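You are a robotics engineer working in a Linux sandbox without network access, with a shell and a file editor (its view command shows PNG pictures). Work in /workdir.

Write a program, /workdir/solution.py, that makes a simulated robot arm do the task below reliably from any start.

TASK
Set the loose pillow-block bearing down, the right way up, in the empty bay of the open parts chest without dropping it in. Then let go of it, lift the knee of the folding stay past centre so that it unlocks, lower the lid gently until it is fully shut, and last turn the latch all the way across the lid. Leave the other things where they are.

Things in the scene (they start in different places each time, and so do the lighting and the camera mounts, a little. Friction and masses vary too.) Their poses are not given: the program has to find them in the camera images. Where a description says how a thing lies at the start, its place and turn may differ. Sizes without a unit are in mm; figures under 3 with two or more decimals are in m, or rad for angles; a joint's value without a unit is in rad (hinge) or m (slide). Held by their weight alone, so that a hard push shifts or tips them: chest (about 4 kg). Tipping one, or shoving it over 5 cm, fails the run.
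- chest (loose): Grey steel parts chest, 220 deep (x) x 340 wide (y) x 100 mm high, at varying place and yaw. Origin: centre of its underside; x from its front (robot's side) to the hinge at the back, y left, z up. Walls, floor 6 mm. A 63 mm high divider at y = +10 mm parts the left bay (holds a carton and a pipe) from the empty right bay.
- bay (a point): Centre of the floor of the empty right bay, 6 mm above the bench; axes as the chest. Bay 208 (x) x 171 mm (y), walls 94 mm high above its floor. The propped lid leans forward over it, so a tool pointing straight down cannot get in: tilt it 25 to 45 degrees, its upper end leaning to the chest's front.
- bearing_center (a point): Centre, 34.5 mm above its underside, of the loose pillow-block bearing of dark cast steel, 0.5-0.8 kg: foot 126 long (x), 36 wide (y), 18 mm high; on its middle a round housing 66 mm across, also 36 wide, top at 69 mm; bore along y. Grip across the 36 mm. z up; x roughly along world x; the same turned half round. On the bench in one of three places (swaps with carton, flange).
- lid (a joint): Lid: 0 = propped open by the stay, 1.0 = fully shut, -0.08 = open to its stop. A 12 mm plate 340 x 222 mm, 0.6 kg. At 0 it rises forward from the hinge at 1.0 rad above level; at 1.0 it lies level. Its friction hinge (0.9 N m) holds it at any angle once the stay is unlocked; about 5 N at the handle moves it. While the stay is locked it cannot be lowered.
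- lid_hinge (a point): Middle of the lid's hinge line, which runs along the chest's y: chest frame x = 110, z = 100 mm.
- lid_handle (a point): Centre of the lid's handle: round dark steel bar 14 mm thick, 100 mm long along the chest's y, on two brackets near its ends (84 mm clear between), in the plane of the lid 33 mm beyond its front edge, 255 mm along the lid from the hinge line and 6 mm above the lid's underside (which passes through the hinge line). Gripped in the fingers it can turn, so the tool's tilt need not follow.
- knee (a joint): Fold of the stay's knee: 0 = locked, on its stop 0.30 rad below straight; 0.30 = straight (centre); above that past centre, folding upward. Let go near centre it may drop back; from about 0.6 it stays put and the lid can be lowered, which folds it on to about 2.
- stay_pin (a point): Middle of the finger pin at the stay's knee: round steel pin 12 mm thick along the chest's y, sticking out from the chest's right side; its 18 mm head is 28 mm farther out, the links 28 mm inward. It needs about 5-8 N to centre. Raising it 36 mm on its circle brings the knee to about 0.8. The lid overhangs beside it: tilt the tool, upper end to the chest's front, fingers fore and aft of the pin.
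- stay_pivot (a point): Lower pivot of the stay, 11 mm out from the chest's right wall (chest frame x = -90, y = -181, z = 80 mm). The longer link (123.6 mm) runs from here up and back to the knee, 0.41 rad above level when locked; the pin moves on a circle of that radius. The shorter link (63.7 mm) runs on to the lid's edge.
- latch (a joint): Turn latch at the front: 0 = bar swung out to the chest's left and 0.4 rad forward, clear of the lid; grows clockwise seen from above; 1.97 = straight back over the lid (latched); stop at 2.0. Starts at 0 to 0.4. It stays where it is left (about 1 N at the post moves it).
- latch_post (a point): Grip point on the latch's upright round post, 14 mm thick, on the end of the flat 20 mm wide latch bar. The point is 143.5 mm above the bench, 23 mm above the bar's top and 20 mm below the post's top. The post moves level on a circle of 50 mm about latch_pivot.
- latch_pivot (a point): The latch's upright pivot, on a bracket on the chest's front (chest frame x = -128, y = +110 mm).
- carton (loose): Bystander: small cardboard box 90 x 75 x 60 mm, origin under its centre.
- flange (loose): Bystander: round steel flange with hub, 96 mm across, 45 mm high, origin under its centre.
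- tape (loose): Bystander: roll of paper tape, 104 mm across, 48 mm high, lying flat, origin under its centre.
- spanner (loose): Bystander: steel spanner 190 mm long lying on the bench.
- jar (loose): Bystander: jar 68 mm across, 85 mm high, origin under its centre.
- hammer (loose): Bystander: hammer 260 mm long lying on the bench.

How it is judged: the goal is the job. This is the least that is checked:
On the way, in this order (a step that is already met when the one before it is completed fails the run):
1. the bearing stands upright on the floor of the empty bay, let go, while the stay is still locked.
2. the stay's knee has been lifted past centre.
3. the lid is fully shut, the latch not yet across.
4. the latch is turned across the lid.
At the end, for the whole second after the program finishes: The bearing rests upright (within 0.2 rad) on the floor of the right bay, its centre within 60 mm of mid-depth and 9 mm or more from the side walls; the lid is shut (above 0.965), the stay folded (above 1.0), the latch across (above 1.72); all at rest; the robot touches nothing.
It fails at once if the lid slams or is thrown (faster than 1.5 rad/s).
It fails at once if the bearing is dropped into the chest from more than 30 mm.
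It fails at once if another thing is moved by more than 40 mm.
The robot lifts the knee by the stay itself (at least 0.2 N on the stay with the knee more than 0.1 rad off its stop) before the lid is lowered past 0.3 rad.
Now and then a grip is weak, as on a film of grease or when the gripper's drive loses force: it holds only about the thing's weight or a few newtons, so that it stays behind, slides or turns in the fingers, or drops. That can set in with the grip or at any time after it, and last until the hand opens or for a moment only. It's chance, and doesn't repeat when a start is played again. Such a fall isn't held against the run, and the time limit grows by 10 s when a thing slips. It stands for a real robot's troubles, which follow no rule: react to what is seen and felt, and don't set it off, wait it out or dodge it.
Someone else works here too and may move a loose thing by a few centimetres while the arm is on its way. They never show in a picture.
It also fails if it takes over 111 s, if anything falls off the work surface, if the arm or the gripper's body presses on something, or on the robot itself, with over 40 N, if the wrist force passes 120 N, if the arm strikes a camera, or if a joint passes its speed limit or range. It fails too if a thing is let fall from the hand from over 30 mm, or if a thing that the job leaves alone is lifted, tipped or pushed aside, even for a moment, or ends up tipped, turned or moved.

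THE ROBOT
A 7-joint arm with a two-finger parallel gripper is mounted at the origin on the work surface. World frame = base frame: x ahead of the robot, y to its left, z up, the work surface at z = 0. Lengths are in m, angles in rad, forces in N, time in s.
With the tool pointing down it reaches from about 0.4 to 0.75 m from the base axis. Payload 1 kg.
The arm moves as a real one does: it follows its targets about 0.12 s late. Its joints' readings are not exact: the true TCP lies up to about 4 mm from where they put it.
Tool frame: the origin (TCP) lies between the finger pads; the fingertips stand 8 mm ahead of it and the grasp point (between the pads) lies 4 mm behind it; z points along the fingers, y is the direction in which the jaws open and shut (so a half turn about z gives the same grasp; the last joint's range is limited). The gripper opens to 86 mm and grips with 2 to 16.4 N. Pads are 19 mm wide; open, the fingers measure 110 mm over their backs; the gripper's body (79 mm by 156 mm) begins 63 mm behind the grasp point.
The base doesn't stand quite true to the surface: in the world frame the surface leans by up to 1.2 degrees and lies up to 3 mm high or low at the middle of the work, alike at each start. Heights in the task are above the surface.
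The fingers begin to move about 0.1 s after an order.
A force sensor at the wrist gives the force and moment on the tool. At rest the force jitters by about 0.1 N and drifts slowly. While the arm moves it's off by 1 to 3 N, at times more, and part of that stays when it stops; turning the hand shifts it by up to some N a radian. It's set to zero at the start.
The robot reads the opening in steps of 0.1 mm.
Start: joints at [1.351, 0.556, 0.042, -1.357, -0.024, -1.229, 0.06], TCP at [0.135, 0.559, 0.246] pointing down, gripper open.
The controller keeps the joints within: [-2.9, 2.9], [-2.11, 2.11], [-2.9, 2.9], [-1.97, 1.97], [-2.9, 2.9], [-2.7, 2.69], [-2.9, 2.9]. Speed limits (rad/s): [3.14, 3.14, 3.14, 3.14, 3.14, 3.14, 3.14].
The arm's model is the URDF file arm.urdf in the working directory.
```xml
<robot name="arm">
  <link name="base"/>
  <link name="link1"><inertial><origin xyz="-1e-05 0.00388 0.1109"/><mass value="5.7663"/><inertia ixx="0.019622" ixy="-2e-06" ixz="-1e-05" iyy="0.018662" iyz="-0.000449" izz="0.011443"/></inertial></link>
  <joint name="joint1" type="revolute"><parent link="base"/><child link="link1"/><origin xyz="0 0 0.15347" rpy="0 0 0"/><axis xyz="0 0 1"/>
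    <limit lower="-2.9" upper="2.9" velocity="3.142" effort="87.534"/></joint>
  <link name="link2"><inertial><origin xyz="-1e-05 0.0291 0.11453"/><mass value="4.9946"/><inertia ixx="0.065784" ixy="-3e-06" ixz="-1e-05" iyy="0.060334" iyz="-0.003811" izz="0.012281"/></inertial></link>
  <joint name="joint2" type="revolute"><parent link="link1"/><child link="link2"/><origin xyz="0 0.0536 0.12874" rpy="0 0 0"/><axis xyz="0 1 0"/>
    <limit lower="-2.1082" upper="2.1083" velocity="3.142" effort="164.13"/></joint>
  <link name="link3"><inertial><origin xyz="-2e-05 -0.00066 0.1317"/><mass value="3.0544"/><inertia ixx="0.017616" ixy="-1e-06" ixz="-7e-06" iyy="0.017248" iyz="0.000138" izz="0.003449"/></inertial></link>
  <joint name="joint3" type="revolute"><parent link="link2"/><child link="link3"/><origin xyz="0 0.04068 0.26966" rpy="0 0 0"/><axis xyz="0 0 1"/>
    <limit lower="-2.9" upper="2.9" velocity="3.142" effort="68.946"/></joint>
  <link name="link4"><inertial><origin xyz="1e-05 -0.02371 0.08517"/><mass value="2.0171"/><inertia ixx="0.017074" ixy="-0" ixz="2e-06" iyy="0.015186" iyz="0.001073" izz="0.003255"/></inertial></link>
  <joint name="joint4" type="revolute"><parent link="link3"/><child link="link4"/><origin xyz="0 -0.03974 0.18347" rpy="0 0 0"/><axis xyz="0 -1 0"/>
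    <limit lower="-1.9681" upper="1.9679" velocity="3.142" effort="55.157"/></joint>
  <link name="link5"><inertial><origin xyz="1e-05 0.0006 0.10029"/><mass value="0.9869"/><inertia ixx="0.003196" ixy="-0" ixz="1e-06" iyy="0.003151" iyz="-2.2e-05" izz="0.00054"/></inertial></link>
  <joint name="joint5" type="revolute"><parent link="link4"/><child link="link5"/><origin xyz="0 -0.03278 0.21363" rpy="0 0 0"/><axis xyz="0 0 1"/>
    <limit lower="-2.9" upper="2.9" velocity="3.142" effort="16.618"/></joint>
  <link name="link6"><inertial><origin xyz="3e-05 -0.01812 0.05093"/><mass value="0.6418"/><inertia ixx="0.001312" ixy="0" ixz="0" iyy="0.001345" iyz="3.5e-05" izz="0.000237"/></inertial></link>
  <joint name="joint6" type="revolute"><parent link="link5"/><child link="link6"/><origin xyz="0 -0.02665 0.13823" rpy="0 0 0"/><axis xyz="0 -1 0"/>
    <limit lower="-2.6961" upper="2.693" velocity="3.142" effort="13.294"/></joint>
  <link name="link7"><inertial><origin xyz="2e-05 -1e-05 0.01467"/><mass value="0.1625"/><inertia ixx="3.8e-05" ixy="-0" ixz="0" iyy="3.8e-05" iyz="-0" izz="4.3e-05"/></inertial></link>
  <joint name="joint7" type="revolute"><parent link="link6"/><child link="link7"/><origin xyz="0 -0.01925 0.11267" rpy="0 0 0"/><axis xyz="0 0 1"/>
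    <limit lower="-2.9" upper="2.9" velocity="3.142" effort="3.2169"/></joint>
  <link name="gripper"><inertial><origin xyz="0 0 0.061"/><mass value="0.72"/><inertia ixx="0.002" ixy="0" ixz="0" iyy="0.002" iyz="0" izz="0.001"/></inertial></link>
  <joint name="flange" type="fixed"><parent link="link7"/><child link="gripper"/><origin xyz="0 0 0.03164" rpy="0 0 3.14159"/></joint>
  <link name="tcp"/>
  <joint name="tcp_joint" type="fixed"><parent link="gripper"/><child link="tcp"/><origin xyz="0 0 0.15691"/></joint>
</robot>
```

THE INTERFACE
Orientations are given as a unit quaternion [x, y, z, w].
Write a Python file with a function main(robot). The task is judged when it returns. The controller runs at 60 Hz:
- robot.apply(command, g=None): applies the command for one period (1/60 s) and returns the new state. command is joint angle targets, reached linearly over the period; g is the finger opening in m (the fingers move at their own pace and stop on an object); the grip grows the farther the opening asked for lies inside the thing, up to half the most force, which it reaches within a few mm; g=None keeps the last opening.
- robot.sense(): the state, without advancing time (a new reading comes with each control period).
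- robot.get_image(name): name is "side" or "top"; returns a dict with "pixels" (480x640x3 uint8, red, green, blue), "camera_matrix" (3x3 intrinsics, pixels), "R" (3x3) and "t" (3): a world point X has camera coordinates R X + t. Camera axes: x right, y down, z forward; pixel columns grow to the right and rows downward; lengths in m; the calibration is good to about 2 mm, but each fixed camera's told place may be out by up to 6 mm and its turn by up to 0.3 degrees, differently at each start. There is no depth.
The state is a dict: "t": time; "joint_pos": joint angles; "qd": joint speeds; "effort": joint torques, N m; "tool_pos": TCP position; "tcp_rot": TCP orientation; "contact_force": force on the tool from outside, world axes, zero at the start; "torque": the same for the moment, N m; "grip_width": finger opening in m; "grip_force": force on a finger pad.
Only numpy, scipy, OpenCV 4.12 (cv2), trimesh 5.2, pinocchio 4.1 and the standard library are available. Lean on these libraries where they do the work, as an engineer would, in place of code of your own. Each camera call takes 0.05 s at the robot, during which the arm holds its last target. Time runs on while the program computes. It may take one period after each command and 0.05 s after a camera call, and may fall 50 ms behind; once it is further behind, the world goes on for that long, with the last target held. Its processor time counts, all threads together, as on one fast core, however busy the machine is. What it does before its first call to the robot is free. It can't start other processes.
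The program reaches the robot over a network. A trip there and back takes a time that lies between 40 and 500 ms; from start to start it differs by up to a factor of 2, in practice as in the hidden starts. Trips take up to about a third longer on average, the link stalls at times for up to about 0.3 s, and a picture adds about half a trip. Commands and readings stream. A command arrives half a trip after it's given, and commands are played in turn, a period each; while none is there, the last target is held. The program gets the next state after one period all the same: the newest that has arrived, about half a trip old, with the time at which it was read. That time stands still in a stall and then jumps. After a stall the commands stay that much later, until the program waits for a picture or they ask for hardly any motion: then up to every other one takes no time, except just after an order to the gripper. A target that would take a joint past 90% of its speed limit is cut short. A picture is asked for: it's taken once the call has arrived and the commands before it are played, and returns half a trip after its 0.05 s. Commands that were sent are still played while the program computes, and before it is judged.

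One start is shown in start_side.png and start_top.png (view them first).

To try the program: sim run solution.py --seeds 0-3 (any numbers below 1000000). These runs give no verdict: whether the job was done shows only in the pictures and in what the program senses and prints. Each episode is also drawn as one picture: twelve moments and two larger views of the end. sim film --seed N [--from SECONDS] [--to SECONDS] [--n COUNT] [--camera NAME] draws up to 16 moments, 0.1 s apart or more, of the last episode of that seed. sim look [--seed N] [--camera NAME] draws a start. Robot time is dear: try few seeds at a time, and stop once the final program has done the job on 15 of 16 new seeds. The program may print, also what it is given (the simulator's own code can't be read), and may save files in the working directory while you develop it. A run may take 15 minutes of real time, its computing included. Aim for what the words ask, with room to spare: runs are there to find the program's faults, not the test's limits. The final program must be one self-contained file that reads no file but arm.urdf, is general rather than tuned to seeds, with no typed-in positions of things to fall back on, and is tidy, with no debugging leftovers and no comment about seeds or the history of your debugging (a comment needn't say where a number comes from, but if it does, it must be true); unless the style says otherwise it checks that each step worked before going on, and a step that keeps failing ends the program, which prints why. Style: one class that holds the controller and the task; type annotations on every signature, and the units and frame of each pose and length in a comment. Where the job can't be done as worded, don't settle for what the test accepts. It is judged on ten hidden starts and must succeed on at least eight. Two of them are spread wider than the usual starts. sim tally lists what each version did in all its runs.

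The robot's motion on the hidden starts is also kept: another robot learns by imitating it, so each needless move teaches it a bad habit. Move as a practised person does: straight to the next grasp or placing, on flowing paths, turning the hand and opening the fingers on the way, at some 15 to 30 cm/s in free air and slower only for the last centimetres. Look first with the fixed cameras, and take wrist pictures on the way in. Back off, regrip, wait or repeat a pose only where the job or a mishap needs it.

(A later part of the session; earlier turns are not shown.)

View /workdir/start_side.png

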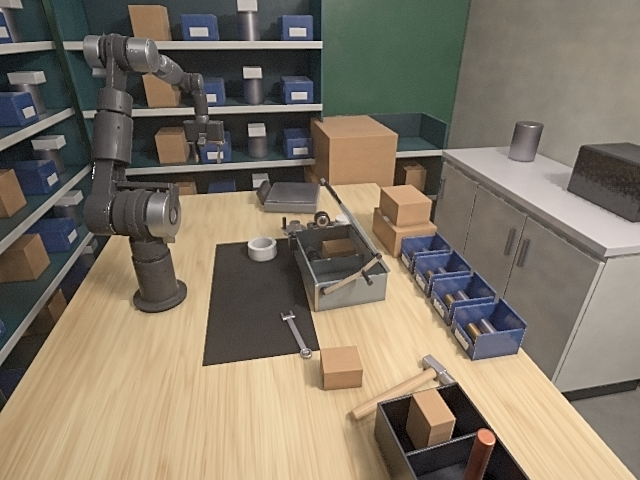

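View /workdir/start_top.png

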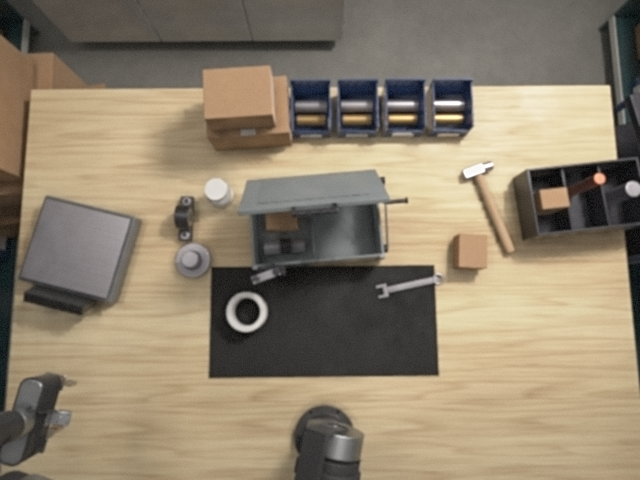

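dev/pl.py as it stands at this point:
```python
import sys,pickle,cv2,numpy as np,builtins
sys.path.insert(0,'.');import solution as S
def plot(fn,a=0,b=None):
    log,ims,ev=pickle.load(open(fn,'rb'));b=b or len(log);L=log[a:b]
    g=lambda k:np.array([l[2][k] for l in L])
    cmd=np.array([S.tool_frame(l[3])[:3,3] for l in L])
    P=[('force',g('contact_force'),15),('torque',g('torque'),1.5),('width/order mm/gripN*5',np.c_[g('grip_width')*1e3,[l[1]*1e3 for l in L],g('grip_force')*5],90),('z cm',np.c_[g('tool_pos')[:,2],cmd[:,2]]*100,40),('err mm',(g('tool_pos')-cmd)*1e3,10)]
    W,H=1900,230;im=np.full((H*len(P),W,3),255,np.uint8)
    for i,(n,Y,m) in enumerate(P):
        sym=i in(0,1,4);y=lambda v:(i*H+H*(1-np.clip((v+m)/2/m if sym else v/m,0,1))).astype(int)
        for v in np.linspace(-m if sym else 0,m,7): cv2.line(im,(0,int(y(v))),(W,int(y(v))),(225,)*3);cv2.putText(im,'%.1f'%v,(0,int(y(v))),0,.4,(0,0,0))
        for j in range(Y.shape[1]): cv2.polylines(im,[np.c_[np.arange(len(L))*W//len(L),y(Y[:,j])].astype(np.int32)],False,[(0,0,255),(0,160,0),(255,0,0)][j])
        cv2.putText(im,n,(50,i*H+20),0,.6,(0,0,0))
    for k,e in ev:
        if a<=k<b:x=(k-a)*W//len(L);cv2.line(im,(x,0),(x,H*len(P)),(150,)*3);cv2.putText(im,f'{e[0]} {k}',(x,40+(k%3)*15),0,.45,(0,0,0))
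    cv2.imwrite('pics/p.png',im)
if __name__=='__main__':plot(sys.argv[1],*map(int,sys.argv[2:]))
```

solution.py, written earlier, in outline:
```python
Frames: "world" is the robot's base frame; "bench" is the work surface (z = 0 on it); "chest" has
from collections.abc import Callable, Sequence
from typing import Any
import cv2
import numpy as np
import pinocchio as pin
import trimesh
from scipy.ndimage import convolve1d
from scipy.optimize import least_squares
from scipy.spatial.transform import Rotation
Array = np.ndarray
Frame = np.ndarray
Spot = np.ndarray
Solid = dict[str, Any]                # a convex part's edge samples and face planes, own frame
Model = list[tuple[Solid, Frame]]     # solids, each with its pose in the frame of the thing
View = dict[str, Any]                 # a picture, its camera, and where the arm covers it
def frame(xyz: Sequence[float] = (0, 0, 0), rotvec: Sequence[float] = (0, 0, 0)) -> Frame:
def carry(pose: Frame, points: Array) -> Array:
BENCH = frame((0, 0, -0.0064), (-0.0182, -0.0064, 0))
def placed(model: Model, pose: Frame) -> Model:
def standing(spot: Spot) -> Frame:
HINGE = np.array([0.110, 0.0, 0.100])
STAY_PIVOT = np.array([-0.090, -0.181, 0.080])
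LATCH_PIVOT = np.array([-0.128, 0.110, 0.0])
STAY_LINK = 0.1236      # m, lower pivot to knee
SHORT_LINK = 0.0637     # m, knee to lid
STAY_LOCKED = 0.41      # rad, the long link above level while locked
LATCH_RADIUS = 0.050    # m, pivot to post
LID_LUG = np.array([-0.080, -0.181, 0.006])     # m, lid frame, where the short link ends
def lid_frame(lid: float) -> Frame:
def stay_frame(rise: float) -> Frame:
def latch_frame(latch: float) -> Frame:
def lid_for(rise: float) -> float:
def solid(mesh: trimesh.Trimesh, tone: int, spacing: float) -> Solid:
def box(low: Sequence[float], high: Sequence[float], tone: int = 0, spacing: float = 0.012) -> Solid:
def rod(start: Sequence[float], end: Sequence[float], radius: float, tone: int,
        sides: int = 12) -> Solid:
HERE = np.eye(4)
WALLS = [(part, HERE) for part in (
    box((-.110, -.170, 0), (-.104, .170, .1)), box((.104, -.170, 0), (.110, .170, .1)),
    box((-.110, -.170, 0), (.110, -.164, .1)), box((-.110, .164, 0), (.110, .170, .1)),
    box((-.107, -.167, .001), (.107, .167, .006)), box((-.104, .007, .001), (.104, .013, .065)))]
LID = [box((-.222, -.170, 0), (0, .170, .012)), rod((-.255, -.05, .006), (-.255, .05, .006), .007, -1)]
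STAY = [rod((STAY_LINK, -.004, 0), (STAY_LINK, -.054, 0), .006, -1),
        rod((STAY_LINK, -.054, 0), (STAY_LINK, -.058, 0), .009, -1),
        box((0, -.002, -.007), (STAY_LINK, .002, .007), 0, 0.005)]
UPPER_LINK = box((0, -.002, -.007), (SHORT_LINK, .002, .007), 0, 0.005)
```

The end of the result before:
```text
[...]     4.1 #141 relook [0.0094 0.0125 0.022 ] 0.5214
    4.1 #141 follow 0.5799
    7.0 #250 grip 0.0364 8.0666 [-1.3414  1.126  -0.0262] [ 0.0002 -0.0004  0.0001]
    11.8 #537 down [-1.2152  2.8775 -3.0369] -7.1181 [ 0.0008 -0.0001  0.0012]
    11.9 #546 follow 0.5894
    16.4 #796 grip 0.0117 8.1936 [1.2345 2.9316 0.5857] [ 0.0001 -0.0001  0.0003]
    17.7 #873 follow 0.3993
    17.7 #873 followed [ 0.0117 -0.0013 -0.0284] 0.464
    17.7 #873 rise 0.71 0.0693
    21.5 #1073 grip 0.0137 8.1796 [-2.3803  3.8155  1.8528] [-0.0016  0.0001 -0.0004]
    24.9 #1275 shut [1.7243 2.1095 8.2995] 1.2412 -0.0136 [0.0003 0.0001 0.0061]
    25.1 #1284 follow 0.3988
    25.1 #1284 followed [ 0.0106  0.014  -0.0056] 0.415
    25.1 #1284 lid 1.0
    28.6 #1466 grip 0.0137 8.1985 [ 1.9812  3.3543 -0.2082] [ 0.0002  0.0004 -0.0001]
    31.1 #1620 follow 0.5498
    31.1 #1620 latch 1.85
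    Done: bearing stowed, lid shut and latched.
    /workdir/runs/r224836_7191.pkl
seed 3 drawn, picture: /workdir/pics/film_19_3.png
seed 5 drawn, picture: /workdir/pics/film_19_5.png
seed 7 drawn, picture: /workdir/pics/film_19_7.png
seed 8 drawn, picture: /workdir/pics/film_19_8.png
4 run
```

```bash
cd /workdir; cat > dev/t3.py <<'E'
import sys,pickle,time;sys.path.insert(0,'.');from solution import *
import builtins;builtins.LOG=print
np.set_printoptions(precision=2,suppress=True,linewidth=220)
class R:
    def sense(s):return dict(joint_pos=np.array([1.351,.556,.042,-1.357,-.024,-1.229,.06]),grip_width=.08,contact_force=0)
    def get_image(s,n):return s.im
r=R();k=ChestTask(r)
def draw(v,px,items,c,half=80,s=4):
    px=px[:,:,::-1].copy();px[v['arm']>0,0]+=30
    im=cv2.resize(cv2.copyMakeBorder(px,100,100,100,100,0),None,fx=s,fy=s,interpolation=cv2.INTER_CUBIC)
    for m,p,*o in items:
        P,n,t=outline(v,m,p,*o)
        for u,tt in zip(project(v,carry(p,P)),t): cv2.circle(im,tuple(((u+100.5)*s).astype(int)),1,[(0,0,255),(255,0,0),(0,255,0)][int(tt)],-1)
    u=((project(v,np.array(c))+100)*s).astype(int);return im[u[1]-half*s:u[1]+half*s,u[0]-half*s:u[0]+half*s]
def looks(fn):
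  log,ims,ev=pickle.load(open(fn,'rb'))
  for n,r.im,i,t,k.joints,k.key,k.opening,k.chest,k.bearing,k.fixes,lid,rise,la in ims[2:]:
    yield n,i,k.look(n)[0],k.in_chest(k.key[:3])
if __name__=='__main__':
  o=[]
  for fn in sys.argv[1:]:
    for n,i,v,p in looks(fn):
      if n=='side' and abs(p[0]+.145)<.01 and p[2]<.11:
        C=standing(k.chest);print(np.array([match([v],lid_model(x),C,k.hand()) for x in np.arange(.8,1.03,.01)]))
        o.append(draw(v,r.im['pixels'],[(WALLS+lid_model(1),C,k.hand())],carry(C,(0,0,.08))));break
  while len(o)%3:o.append(o[0]*0)
  cv2.imwrite('pics/g.png',np.vstack([np.hstack(o[i:i+3]) for i in range(0,len(o),3)]))
E
python dev/t3.py runs/r224835_7189.pkl runs/r224832_7186.pkl runs/r224834_7187.pkl runs/r224836_7191.pkl runs/r224605_5423.pkl
python - <<'E'
import pickle,numpy as np
for fn,t,b in (('runs/r224835_7189.pkl',5.1,(.5254,-.322,.035)),('runs/r224594_5422.pkl',4.9,(.5254,-.322,.035)),('runs/r224836_7191.pkl',4.0,(.5079,.2972,.028))):
    log,ims,ev=pickle.load(open(fn,'rb'))
    print([(round(l[2]['t'],2),np.linalg.norm(l[2]['tool_pos']-b).round(3)) for l in log[::3] if abs(l[2]['t']-t)<.2])
E
python dev/pl.py runs/r224834_7187.pkl 0 1400
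```

View /workdir/pics/g.png

View /workdir/pics/p.png

```text
[0.35 0.36 0.37 0.37 0.38 0.39 0.42 0.42 0.39 0.39 0.4  0.43 0.46 0.49 0.49 0.49 0.46 0.46 0.45 0.44 0.44 0.45 0.46]
[0.4  0.41 0.42 0.43 0.43 0.42 0.42 0.44 0.45 0.45 0.46 0.45 0.45 0.43 0.43 0.43 0.44 0.46 0.47 0.48 0.47 0.46 0.45]
[0.39 0.39 0.41 0.43 0.48 0.51 0.53 0.54 0.54 0.54 0.54 0.54 0.53 0.52 0.51 0.5  0.5  0.52 0.52 0.52 0.53 0.52 0.51]
[0.47 0.48 0.48 0.49 0.49 0.49 0.5  0.51 0.52 0.5  0.5  0.52 0.53 0.54 0.55 0.55 0.56 0.58 0.59 0.61 0.62 0.61 0.6 ]
[0.38 0.39 0.4  0.4  0.4  0.41 0.43 0.45 0.46 0.48 0.48 0.48 0.5  0.5  0.51 0.52 0.55 0.56 0.57 0.57 0.56 0.54 0.51]
[(4.93, np.float64(0.311)), (4.98, np.float64(0.302)), (5.03, np.float64(0.292)), (5.09, np.float64(0.281)), (5.12, np.float64(0.274)), (5.17, np.float64(0.265)), (5.22, np.float64(0.254)), (5.28, np.float64(0.239))]
[(4.71, np.float64(0.32)), (4.78, np.float64(0.307)), (4.83, np.float64(0.298)), (4.87, np.float64(0.29)), (4.92, np.float64(0.281)), (4.96, np.float64(0.272)), (5.01, np.float64(0.261)), (5.06, np.float64(0.25))]
[(3.89, np.float64(0.196)), (3.93, np.float64(0.187)), (3.98, np.float64(0.176)), (4.04, np.float64(0.163)), (4.09, np.float64(0.152)), (4.11, np.float64(0.149))]
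```

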